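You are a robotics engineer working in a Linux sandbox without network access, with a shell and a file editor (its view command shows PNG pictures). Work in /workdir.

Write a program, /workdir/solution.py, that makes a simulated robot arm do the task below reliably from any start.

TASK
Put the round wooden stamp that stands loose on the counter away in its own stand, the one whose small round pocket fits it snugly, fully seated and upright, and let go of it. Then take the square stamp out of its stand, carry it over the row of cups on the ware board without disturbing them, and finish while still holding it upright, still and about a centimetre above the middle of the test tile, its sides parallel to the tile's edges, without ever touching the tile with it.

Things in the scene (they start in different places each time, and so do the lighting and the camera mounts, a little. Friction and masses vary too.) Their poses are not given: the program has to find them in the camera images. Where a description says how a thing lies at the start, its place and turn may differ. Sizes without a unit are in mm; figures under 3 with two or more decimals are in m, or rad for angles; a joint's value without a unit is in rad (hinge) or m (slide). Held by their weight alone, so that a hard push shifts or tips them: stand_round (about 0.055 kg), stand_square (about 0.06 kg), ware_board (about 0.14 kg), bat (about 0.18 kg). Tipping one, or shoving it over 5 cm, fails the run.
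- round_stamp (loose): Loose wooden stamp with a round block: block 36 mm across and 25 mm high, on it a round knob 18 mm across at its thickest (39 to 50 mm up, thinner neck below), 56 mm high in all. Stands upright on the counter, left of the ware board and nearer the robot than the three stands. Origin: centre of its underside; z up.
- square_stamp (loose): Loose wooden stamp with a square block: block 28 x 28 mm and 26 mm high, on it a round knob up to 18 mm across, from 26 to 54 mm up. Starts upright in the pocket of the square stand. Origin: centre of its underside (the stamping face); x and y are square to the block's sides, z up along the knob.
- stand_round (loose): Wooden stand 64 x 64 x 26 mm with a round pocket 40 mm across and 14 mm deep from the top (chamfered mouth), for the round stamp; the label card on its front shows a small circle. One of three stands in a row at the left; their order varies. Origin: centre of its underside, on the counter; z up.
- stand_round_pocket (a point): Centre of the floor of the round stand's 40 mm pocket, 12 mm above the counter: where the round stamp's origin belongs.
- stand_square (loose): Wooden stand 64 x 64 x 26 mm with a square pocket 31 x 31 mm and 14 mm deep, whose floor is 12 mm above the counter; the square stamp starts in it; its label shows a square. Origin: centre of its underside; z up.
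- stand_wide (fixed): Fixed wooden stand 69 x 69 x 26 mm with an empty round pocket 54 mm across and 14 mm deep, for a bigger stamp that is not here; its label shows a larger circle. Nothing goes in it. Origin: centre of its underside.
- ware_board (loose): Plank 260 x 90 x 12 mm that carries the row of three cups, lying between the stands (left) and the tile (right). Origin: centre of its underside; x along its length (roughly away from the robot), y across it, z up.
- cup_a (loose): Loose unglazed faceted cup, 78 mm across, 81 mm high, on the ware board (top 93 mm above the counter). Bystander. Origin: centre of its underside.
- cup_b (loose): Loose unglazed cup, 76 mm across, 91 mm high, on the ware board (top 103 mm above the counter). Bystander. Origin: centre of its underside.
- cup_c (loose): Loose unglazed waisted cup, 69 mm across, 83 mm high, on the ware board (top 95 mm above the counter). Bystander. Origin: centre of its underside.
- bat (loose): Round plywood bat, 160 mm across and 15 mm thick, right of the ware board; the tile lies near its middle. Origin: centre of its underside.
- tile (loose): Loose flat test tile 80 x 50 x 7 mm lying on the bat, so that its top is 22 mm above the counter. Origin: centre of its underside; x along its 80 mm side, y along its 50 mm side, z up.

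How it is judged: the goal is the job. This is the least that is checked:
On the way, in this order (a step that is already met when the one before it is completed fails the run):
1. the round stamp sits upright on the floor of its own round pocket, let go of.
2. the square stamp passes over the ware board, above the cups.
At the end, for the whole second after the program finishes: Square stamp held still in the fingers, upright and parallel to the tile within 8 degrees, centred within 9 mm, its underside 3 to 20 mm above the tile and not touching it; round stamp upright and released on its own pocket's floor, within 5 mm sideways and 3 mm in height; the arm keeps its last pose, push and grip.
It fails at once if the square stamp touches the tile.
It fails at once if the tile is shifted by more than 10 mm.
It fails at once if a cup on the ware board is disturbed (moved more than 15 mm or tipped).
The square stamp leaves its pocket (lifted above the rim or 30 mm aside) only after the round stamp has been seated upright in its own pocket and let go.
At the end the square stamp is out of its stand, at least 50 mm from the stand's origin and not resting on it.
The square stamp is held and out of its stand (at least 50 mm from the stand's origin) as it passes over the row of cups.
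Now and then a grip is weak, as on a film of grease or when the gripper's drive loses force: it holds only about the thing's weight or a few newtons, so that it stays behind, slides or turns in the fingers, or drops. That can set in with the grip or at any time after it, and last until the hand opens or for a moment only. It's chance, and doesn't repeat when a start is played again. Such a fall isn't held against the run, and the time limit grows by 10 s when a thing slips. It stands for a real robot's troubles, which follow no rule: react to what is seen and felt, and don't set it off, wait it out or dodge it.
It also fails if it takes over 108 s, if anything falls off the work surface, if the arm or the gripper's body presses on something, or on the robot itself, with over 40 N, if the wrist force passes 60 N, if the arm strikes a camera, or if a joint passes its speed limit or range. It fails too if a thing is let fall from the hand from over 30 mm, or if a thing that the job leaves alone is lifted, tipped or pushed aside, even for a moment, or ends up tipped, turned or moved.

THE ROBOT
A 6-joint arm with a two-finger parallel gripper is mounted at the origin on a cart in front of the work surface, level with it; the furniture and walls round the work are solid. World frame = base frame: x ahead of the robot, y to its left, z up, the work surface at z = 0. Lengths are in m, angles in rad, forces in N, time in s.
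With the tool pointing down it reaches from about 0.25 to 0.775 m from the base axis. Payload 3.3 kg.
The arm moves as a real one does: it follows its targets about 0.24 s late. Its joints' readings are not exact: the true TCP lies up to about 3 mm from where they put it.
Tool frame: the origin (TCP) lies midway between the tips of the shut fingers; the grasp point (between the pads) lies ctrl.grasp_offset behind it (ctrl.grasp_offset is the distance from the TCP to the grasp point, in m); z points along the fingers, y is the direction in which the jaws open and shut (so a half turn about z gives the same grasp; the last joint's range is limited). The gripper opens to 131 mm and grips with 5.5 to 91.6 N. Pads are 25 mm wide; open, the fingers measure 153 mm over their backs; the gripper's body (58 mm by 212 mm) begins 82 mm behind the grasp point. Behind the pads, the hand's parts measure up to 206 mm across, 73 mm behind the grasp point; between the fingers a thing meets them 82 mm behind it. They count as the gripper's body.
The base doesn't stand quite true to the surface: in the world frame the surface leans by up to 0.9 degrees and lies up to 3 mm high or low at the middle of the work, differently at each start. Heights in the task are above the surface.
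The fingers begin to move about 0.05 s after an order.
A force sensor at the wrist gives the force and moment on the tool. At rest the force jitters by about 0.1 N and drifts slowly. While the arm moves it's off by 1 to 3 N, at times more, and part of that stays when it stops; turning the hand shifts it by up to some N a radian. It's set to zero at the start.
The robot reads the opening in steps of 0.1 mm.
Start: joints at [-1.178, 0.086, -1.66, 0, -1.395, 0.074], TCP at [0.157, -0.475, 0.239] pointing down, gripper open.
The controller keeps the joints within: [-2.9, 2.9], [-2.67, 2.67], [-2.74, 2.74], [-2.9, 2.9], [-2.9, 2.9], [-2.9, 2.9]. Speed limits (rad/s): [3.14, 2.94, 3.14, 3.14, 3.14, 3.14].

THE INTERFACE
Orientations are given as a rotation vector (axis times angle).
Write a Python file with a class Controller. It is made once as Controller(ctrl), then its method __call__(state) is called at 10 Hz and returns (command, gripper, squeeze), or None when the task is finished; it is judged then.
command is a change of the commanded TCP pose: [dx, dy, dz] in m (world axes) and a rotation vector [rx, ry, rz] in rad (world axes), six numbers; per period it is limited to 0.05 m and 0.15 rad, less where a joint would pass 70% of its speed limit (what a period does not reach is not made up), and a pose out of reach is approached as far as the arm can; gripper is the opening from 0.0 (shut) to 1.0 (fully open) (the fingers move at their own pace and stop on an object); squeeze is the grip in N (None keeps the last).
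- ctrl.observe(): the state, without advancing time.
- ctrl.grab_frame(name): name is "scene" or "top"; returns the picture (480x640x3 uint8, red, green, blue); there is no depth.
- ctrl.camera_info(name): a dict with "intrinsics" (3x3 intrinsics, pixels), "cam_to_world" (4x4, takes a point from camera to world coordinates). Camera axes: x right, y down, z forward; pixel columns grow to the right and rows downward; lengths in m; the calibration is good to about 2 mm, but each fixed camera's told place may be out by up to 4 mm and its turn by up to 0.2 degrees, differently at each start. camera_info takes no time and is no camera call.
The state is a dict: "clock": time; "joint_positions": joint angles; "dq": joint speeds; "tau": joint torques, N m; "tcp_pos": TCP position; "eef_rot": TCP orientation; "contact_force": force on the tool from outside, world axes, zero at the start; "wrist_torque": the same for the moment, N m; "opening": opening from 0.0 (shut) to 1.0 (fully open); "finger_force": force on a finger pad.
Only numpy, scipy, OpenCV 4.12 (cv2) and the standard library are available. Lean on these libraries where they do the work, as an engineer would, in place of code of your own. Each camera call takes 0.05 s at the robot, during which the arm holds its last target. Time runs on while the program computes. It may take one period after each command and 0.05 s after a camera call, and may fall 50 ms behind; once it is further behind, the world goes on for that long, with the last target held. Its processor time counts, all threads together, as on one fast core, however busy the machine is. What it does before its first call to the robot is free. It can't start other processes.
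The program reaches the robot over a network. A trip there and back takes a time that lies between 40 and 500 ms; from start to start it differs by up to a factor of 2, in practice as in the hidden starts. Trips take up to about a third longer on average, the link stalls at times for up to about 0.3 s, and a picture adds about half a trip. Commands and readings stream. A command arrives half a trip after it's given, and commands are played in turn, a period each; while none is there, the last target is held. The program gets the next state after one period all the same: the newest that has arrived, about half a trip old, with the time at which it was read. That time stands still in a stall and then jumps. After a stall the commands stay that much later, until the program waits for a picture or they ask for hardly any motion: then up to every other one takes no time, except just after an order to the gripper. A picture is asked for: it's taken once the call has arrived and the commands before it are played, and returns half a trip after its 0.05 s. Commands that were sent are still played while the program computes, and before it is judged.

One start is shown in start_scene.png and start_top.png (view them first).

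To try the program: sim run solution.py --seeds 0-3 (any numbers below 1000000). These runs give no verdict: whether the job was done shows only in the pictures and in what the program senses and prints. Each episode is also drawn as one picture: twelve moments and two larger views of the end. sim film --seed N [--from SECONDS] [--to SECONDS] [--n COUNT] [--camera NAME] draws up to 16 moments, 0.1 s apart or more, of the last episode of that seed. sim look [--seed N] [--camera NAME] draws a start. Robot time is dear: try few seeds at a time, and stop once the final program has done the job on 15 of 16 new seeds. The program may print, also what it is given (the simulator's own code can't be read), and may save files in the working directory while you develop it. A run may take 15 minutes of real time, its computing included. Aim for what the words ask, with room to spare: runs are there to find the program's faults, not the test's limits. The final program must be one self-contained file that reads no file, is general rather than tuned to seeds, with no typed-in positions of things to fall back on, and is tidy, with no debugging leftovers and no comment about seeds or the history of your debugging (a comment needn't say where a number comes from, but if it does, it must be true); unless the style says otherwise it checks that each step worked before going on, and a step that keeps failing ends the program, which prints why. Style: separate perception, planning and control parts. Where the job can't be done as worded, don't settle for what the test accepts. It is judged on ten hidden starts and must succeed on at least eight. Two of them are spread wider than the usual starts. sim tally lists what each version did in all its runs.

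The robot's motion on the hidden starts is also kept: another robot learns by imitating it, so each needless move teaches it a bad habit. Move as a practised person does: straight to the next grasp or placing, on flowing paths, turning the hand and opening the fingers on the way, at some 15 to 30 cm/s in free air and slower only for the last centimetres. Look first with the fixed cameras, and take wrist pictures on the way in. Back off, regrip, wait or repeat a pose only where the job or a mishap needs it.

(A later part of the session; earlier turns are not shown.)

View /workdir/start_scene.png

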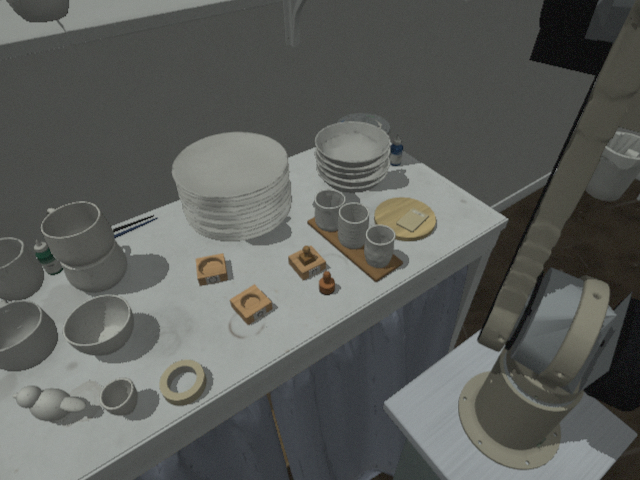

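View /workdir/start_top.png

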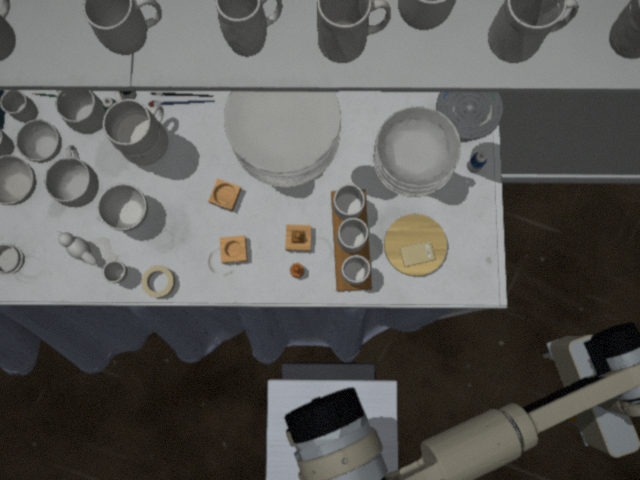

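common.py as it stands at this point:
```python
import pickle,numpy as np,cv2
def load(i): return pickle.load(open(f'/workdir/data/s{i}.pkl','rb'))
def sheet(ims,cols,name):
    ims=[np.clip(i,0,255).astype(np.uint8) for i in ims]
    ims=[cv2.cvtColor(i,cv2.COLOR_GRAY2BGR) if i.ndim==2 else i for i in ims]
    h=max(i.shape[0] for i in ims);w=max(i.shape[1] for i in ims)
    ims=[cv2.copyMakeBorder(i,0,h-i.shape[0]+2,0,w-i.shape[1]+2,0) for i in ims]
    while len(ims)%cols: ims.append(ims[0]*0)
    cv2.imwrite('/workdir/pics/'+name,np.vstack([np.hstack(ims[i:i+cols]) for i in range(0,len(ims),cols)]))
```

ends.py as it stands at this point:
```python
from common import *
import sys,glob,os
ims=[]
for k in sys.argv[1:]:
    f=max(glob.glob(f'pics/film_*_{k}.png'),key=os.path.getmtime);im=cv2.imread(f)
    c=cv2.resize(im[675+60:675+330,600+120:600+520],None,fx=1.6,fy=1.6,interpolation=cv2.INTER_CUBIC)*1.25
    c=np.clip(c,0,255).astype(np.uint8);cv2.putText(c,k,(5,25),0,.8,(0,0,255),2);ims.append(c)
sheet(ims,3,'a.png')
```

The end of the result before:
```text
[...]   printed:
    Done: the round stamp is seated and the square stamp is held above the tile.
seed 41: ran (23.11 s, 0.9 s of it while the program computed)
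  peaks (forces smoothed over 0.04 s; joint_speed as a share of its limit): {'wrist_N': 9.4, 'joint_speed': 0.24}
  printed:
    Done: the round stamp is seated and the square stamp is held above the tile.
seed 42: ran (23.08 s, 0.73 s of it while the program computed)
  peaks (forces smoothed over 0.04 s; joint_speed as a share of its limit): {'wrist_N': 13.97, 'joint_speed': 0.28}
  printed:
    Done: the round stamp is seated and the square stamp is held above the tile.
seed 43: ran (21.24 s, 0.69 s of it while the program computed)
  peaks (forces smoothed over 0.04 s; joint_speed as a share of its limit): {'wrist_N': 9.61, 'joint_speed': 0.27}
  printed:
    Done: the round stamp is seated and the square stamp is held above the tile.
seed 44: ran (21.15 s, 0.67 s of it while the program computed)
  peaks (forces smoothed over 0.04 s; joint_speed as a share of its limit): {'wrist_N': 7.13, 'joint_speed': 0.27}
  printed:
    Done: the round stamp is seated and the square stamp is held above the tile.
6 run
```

```bash
cd /workdir && sim run solution.py --seeds 45-49 | grep -v drawn
```

```text
seed 45: ran (22.33 s, 1.57 s of it while the program computed)
  peaks (forces smoothed over 0.04 s; joint_speed as a share of its limit): {'wrist_N': 10.8, 'joint_speed': 0.23}
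  printed:
    Done: the round stamp is seated and the square stamp is held above the tile.
seed 46: ran (23.27 s, 0.54 s of it while the program computed)
  peaks (forces smoothed over 0.04 s; joint_speed as a share of its limit): {'wrist_N': 8.63, 'joint_speed': 0.26}
  printed:
    Done: the round stamp is seated and the square stamp is held above the tile.
seed 47: ran (30.48 s, 1.62 s of it while the program computed)
  peaks (forces smoothed over 0.04 s; joint_speed as a share of its limit): {'wrist_N': 10.39, 'joint_speed': 0.29}
  printed:
    15.7 s, square_stamp: the grip went weak (3.0 N).
    16.2 s, square_stamp: the stamp slipped in the fingers.
    Done: the round stamp is seated and the square stamp is held above the tile.
seed 48: ran (22.75 s, 0.8 s of it while the program computed)
  peaks (forces smoothed over 0.04 s; joint_speed as a share of its limit): {'wrist_N': 9.68, 'joint_speed': 0.24}
  printed:
    Done: the round stamp is seated and the square stamp is held above the tile.
seed 49: ran (28.22 s, 0.79 s of it while the program computed)
  peaks (forces smoothed over 0.04 s; joint_speed as a share of its limit): {'wrist_N': 10.43, 'joint_speed': 0.28}
  printed:
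    16.4 s, square_stamp: the grip went weak (3.7 N).
    19.0 s, square_stamp: the grip went weak (3.3 N).
    Done: the round stamp is seated and the square stamp is held above the tile.
5 run
```

```bash
cd /workdir && sim run solution.py --seeds 50-54 | grep -v drawn; python3 ends.py 39 40 41 42 43 44 45 46 47; cp pics/a.png pics/e1.png; python3 ends.py 48 49 50 51 52 53 54
```

View /workdir/pics/e1.png

View /workdir/pics/a.png

```text
seed 50: ran (23.39 s, 0.75 s of it while the program computed)
  peaks (forces smoothed over 0.04 s; joint_speed as a share of its limit): {'wrist_N': 7.0, 'joint_speed': 0.26}
  printed:
    Done: the round stamp is seated and the square stamp is held above the tile.
seed 51: ran (23.95 s, 0.5 s of it while the program computed)
  peaks (forces smoothed over 0.04 s; joint_speed as a share of its limit): {'wrist_N': 6.63, 'joint_speed': 0.24}
  printed:
    Done: the round stamp is seated and the square stamp is held above the tile.
seed 52: ran (21.97 s, 0.71 s of it while the program computed)
  peaks (forces smoothed over 0.04 s; joint_speed as a share of its limit): {'wrist_N': 7.68, 'joint_speed': 0.26}
  printed:
    Done: the round stamp is seated and the square stamp is held above the tile.
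seed 53: ran (22.33 s, 0.57 s of it while the program computed)
  peaks (forces smoothed over 0.04 s; joint_speed as a share of its limit): {'wrist_N': 9.48, 'joint_speed': 0.25}
  printed:
    Done: the round stamp is seated and the square stamp is held above the tile.
seed 54: ran (20.97 s, 0.54 s of it while the program computed)
  peaks (forces smoothed over 0.04 s; joint_speed as a share of its limit): {'wrist_N': 6.58, 'joint_speed': 0.27}
  printed:
    Done: the round stamp is seated and the square stamp is held above the tile.
5 run
```

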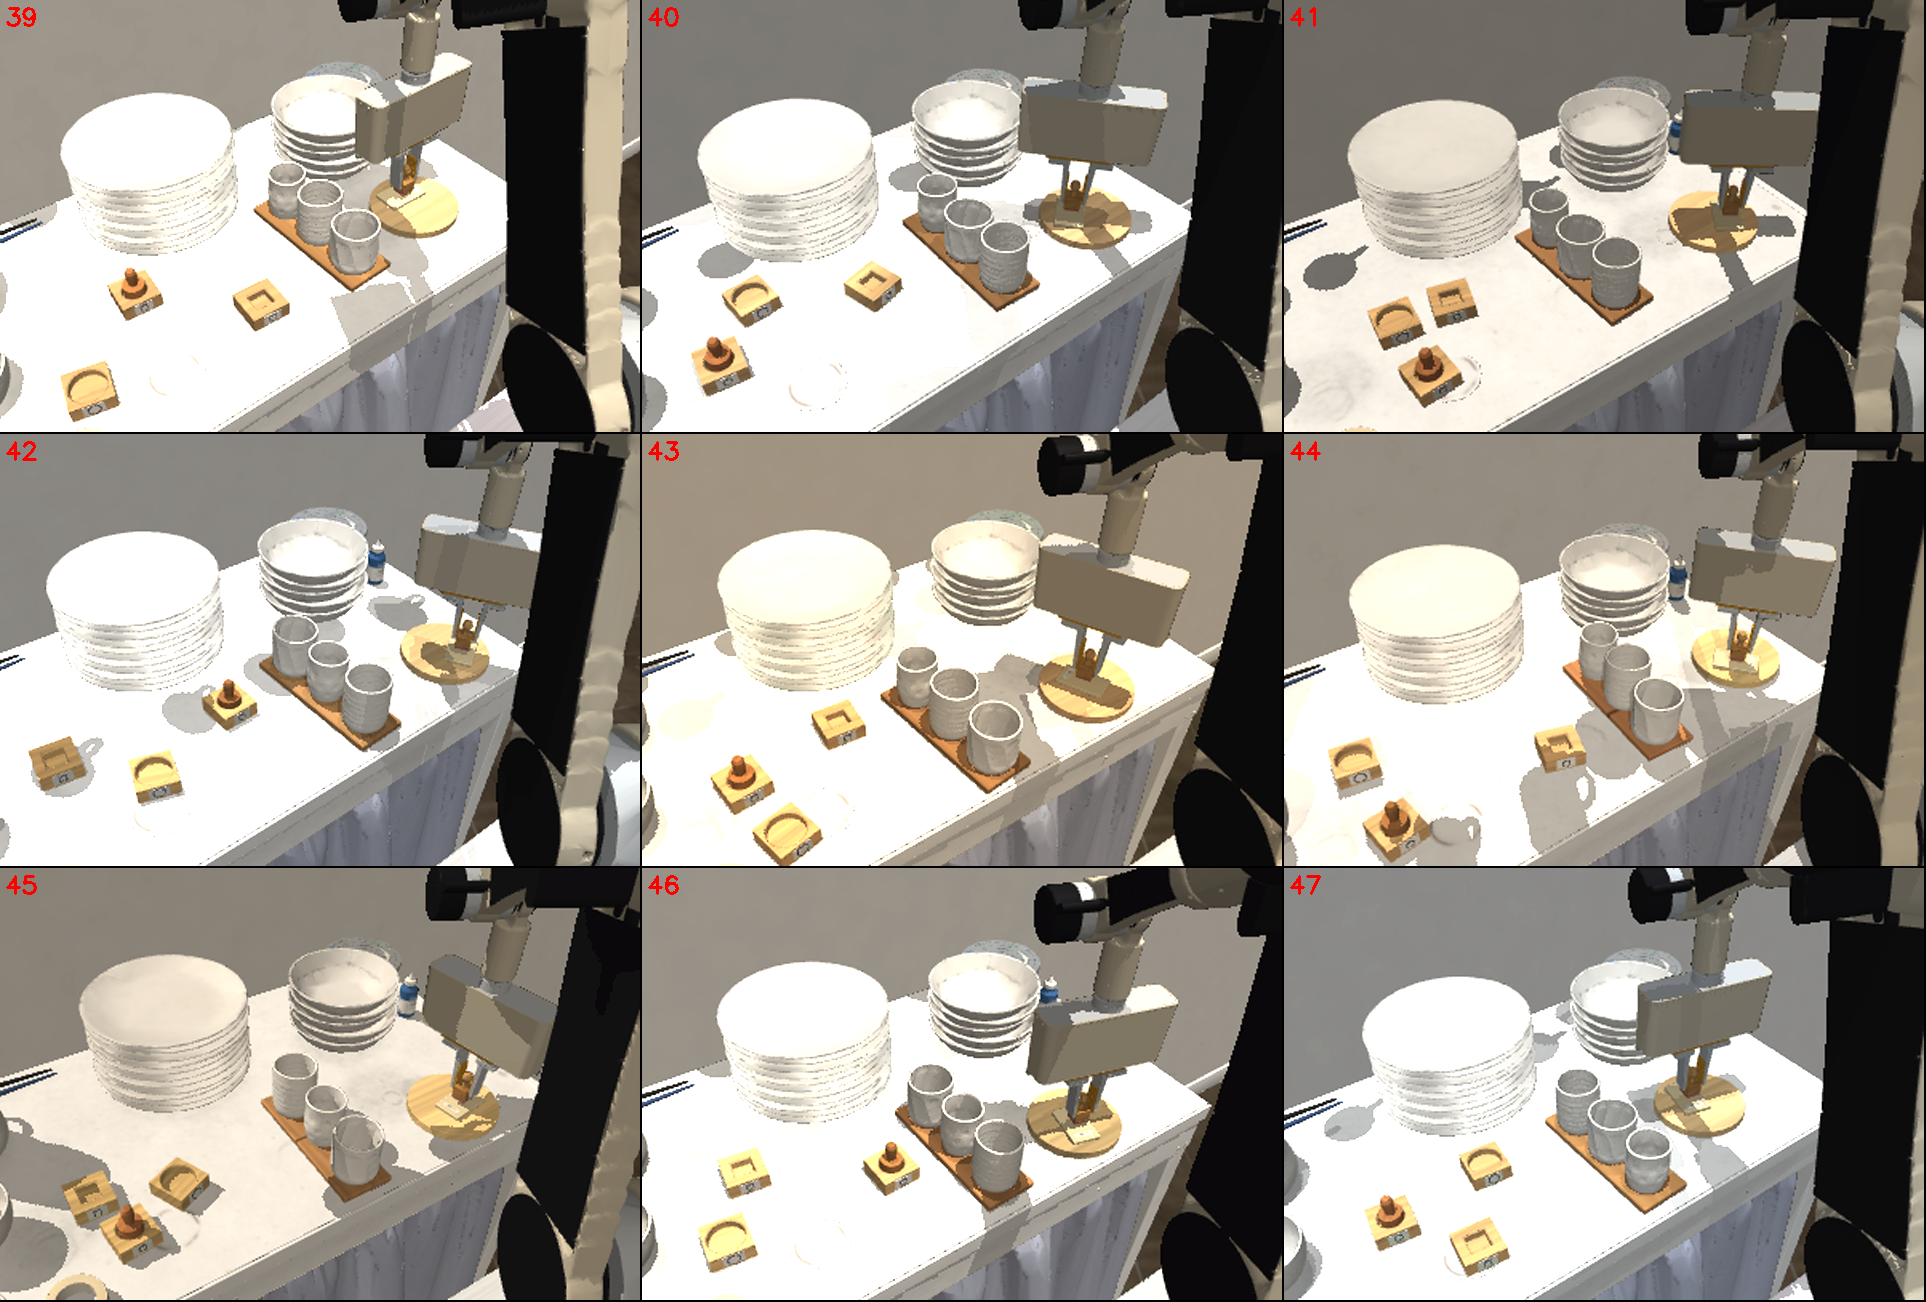

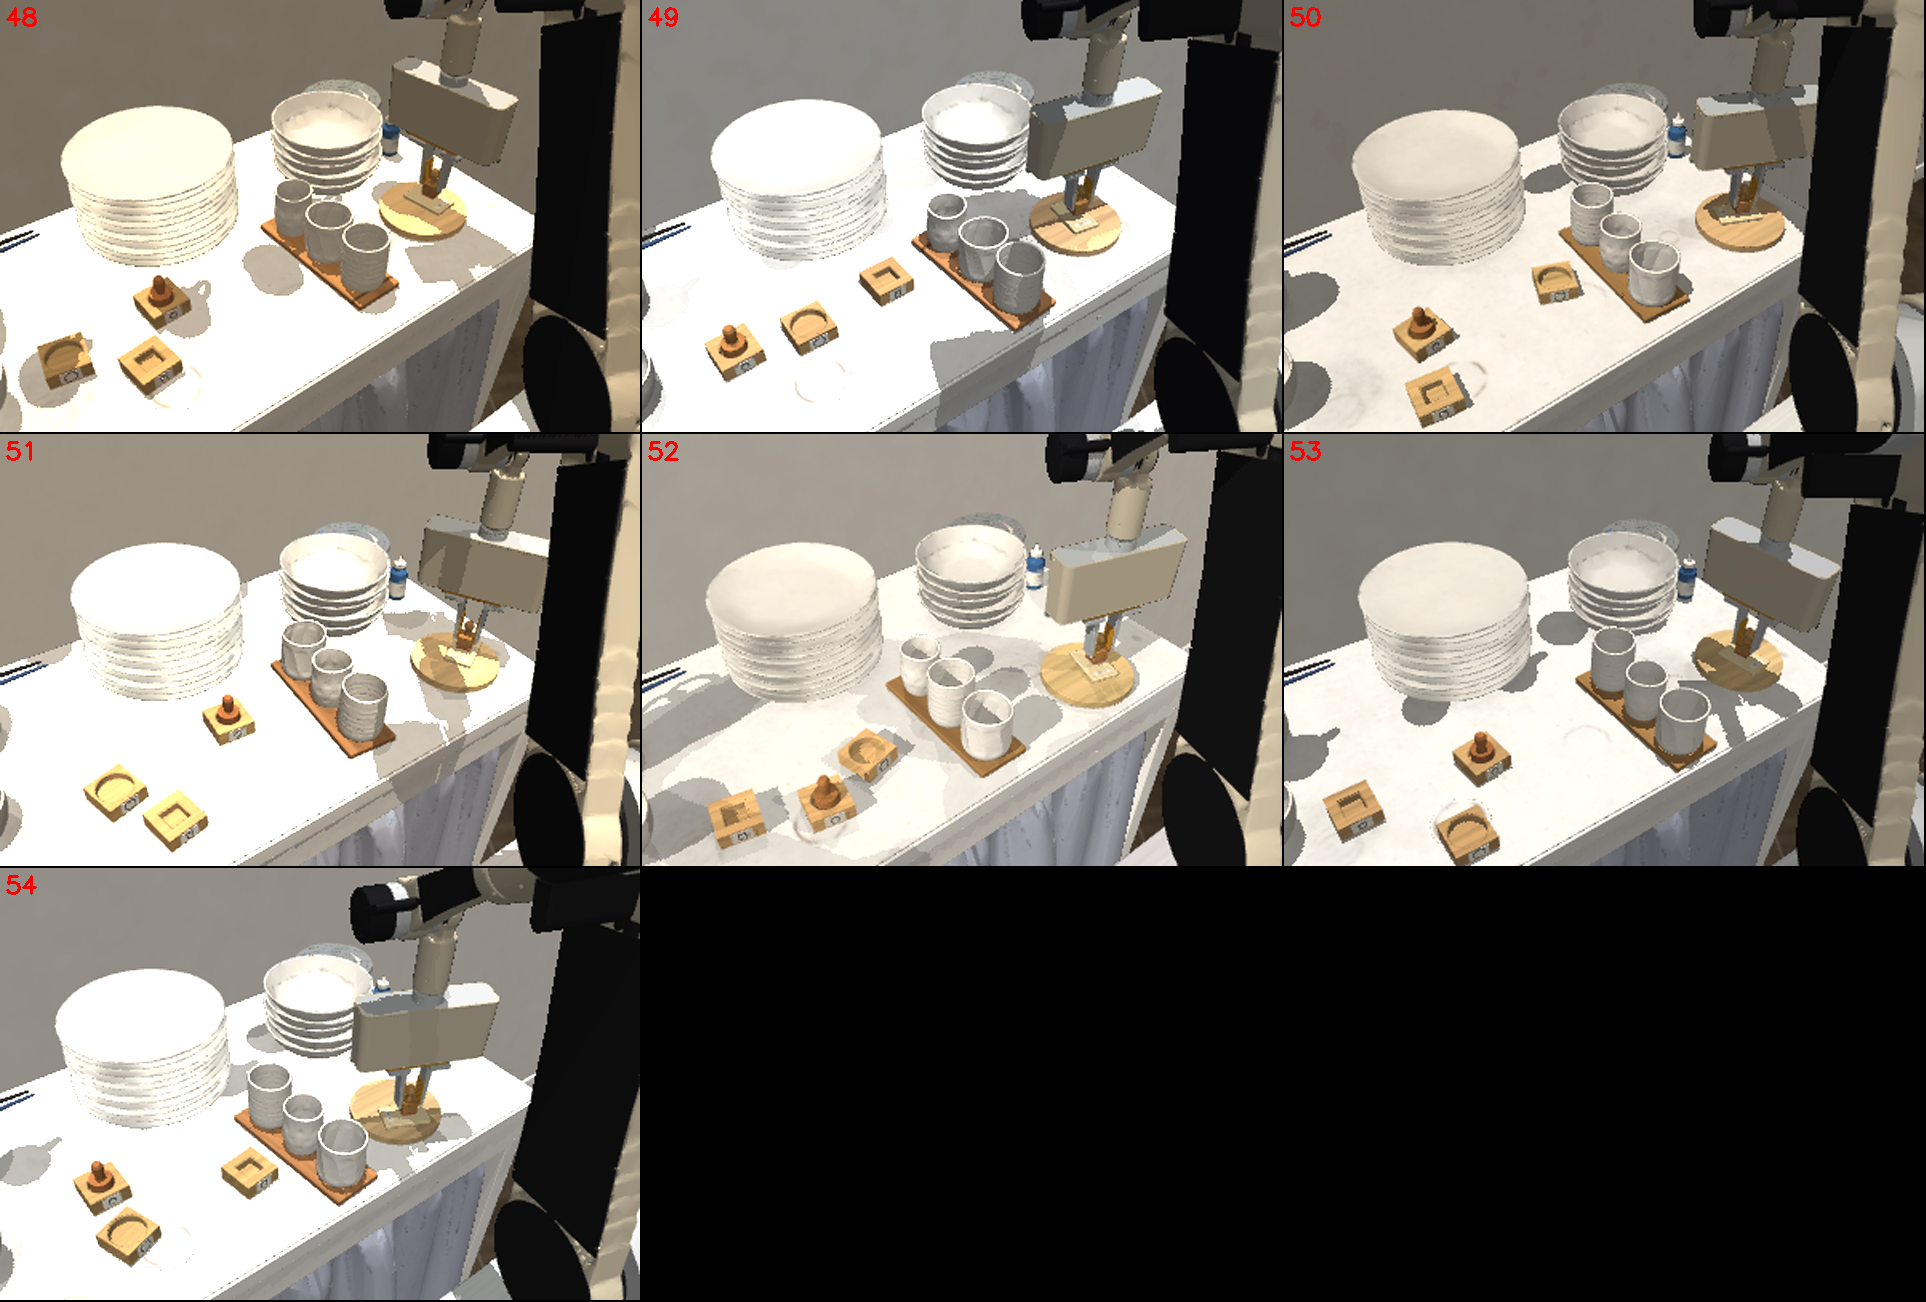

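```bash
cd /workdir && python3 - <<'E'
from common import *
import glob,os
ims=[]
C={39:(405,192),40:(1073-642,203),41:(1732-1284,208),42:(463,645-434),43:(1086-642,672-434),44:(1738-1284,652-434),45:(462,1095-868),46:(1081-642,1117-868),47:(1692-1284,1088-868),48:(430,192),49:(1079-642,207),50:(1744-1284,200),51:(463,645-434),52:(1098-642,657-434),53:(1742-1284,650-434),54:(408,1108-868)}
for k,(x,y) in C.items():
    im=cv2.imread(max(glob.glob(f'pics/film_*_{k}.png'),key=os.path.getmtime));x=int(720+x/1.6);y=int(735+y/1.6)
    c=cv2.resize(im[y-26:y+22,x-28:x+28],None,fx=8,fy=8,interpolation=cv2.INTER_CUBIC);cv2.putText(c,str(k),(5,25),0,.8,(0,0,255),2);ims.append(c)
sheet(ims,4,'a.png')
E
md5sum solution.py; sim tally | tail -12; grep -n "^import\|^from\|open(" solution.py
```

View /workdir/pics/a.png

```text
eeea2b9311f3f48e68219eadc5033a4a  solution.py
version 11, meas.py: 5 runs, on seeds 17-21; peak wrist force 61 N, highest fall 0 mm, largest shift of a thing to be left alone 2 mm
version 12, dev.py: 1 runs, on seeds 20; peak wrist force 9 N, highest fall 0 mm, largest shift of a thing to be left alone 1 mm
version 13, rim.py: 2 runs, on seeds 19,21; peak wrist force 22 N, highest fall 1 mm, largest shift of a thing to be left alone 2 mm
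version 14, solution.py: 11 runs, on seeds 22-32; peak wrist force 25 N, highest fall 1 mm, largest shift of a thing to be left alone 10 mm
version 15, stop.py: 1 runs, on seeds 31; peak wrist force 20 N, highest fall 0 mm, largest shift of a thing to be left alone 0 mm
version 16, dev.py: 3 runs, on seeds 9,20,31; peak wrist force 11 N, highest fall 0 mm, largest shift of a thing to be left alone 2 mm
version 17, rim.py: 2 runs, on seeds 22,32; peak wrist force 22 N, highest fall 0 mm, largest shift of a thing to be left alone 2 mm
version 18, rim.py: 1 runs, on seeds 32; peak wrist force 8 N, highest fall 0 mm, largest shift of a thing to be left alone 1 mm
version 19, solution.py: 6 runs, on seeds 33-38; peak wrist force 20 N, highest fall 0 mm, largest shift of a thing to be left alone 2 mm
version 20, stop.py: 1 runs, on seeds 37; peak wrist force 14 N, highest fall 0 mm, largest shift of a thing to be left alone 0 mm
version 21, stop.py: 4 runs, on seeds 20,31-32,37; peak wrist force 15 N, highest fall 0 mm, largest shift of a thing to be left alone 0 mm
version 22, solution.py as it stands: 16 runs, on seeds 39-54; peak wrist force 14 N, highest fall 1 mm, largest shift of a thing to be left alone 3 mm
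7:from dataclasses import dataclass, replace
9:import cv2
10:import numpy as np
11:from scipy.optimize import least_squares
12:from scipy.spatial.transform import Rotation
1506:            yield from self.reopen(grasp.opening)
1516:    def reopen(self, width):
1591:                yield from self.reopen(arm.opening + 0.026)
```

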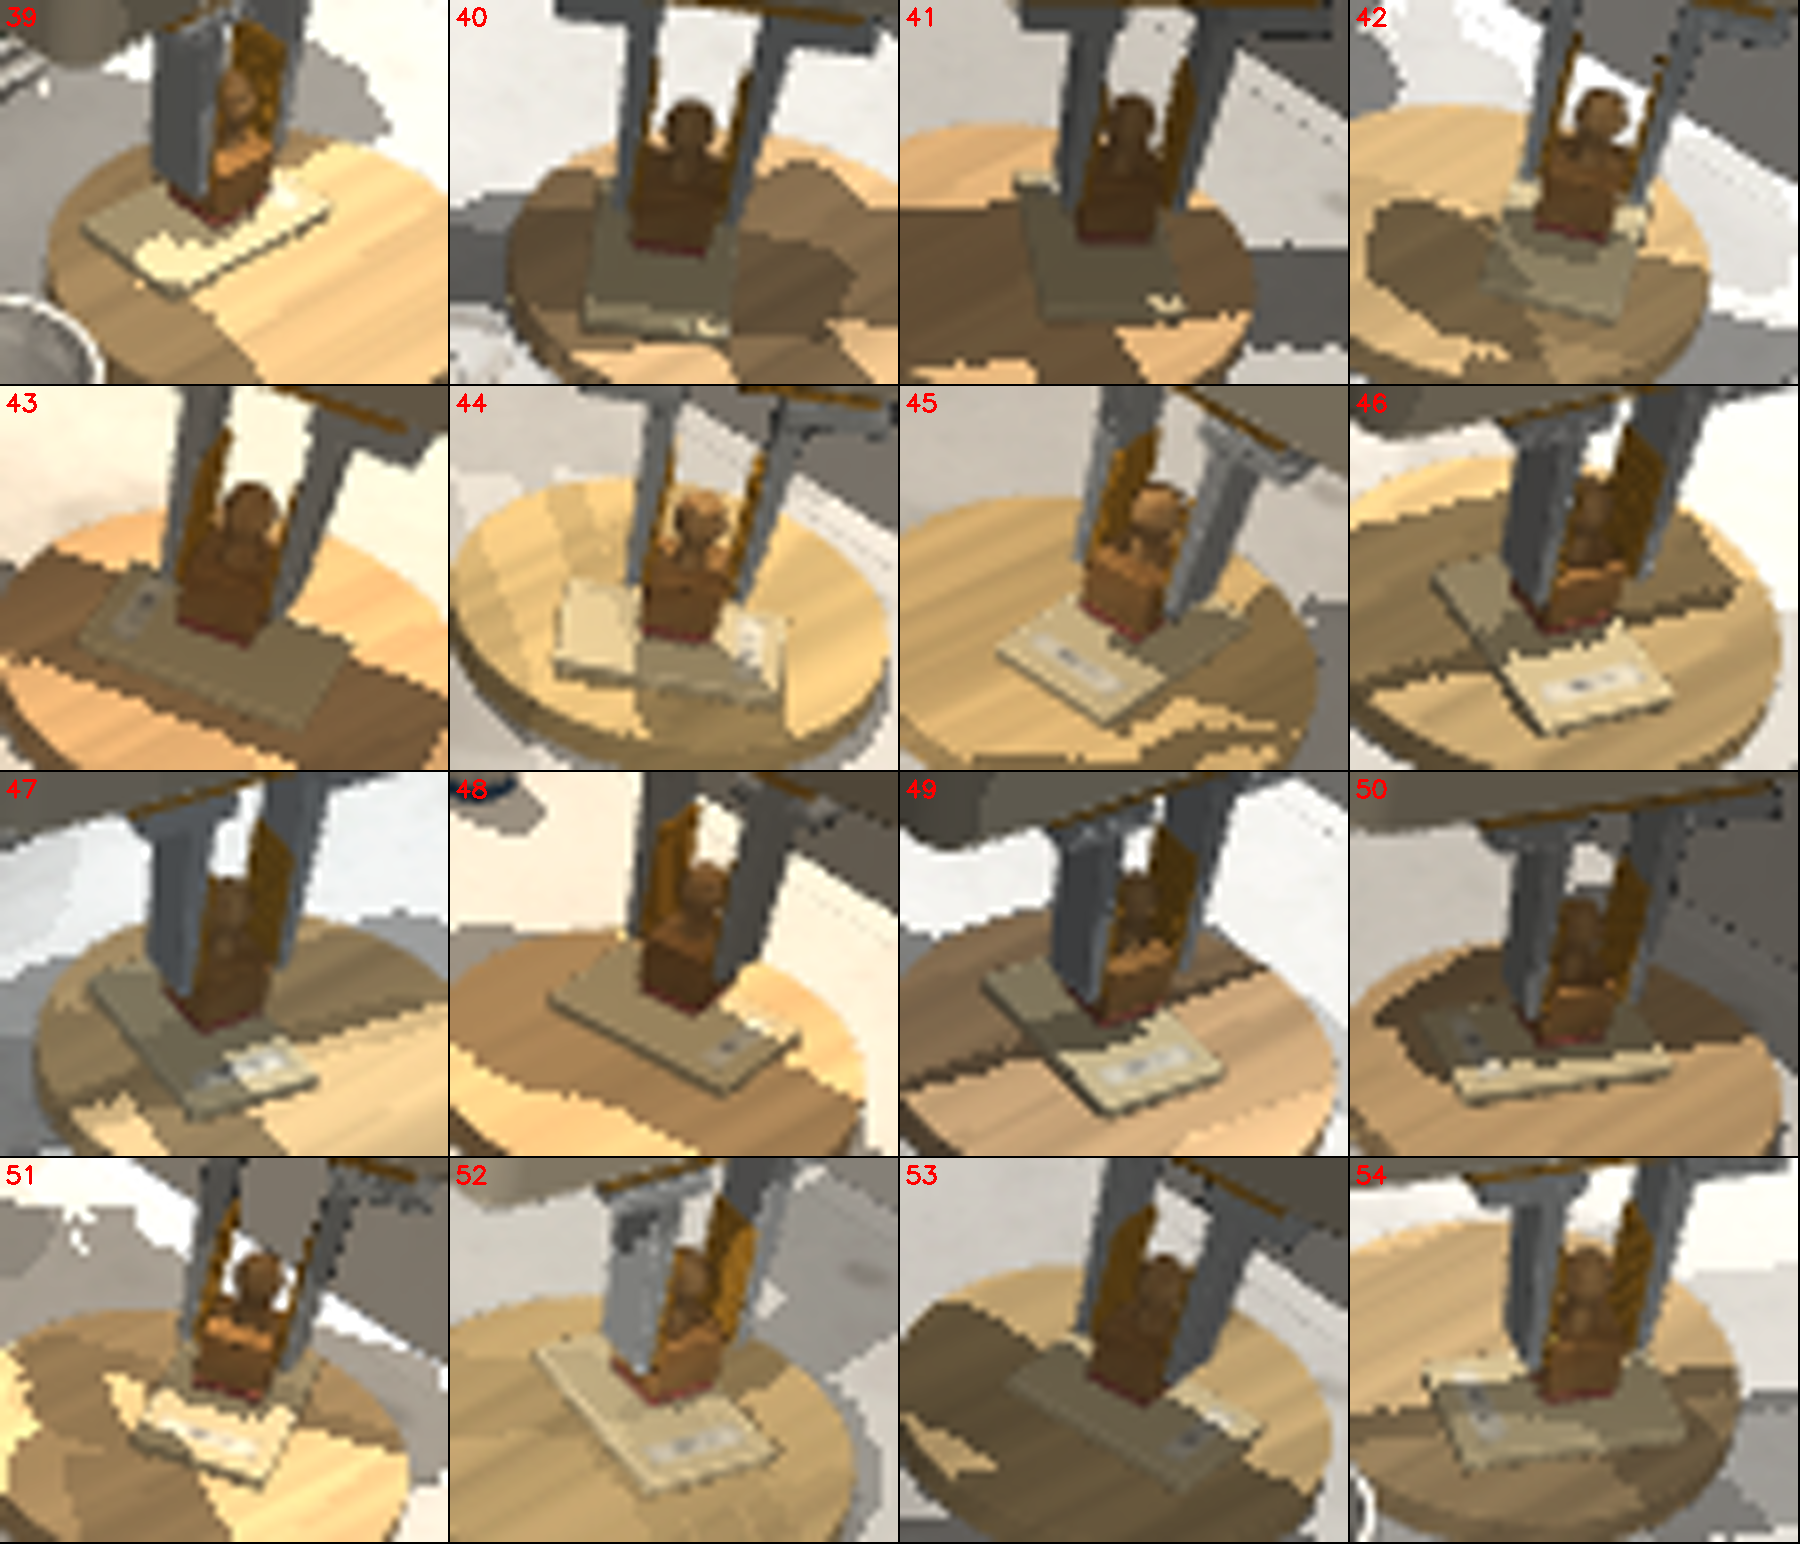

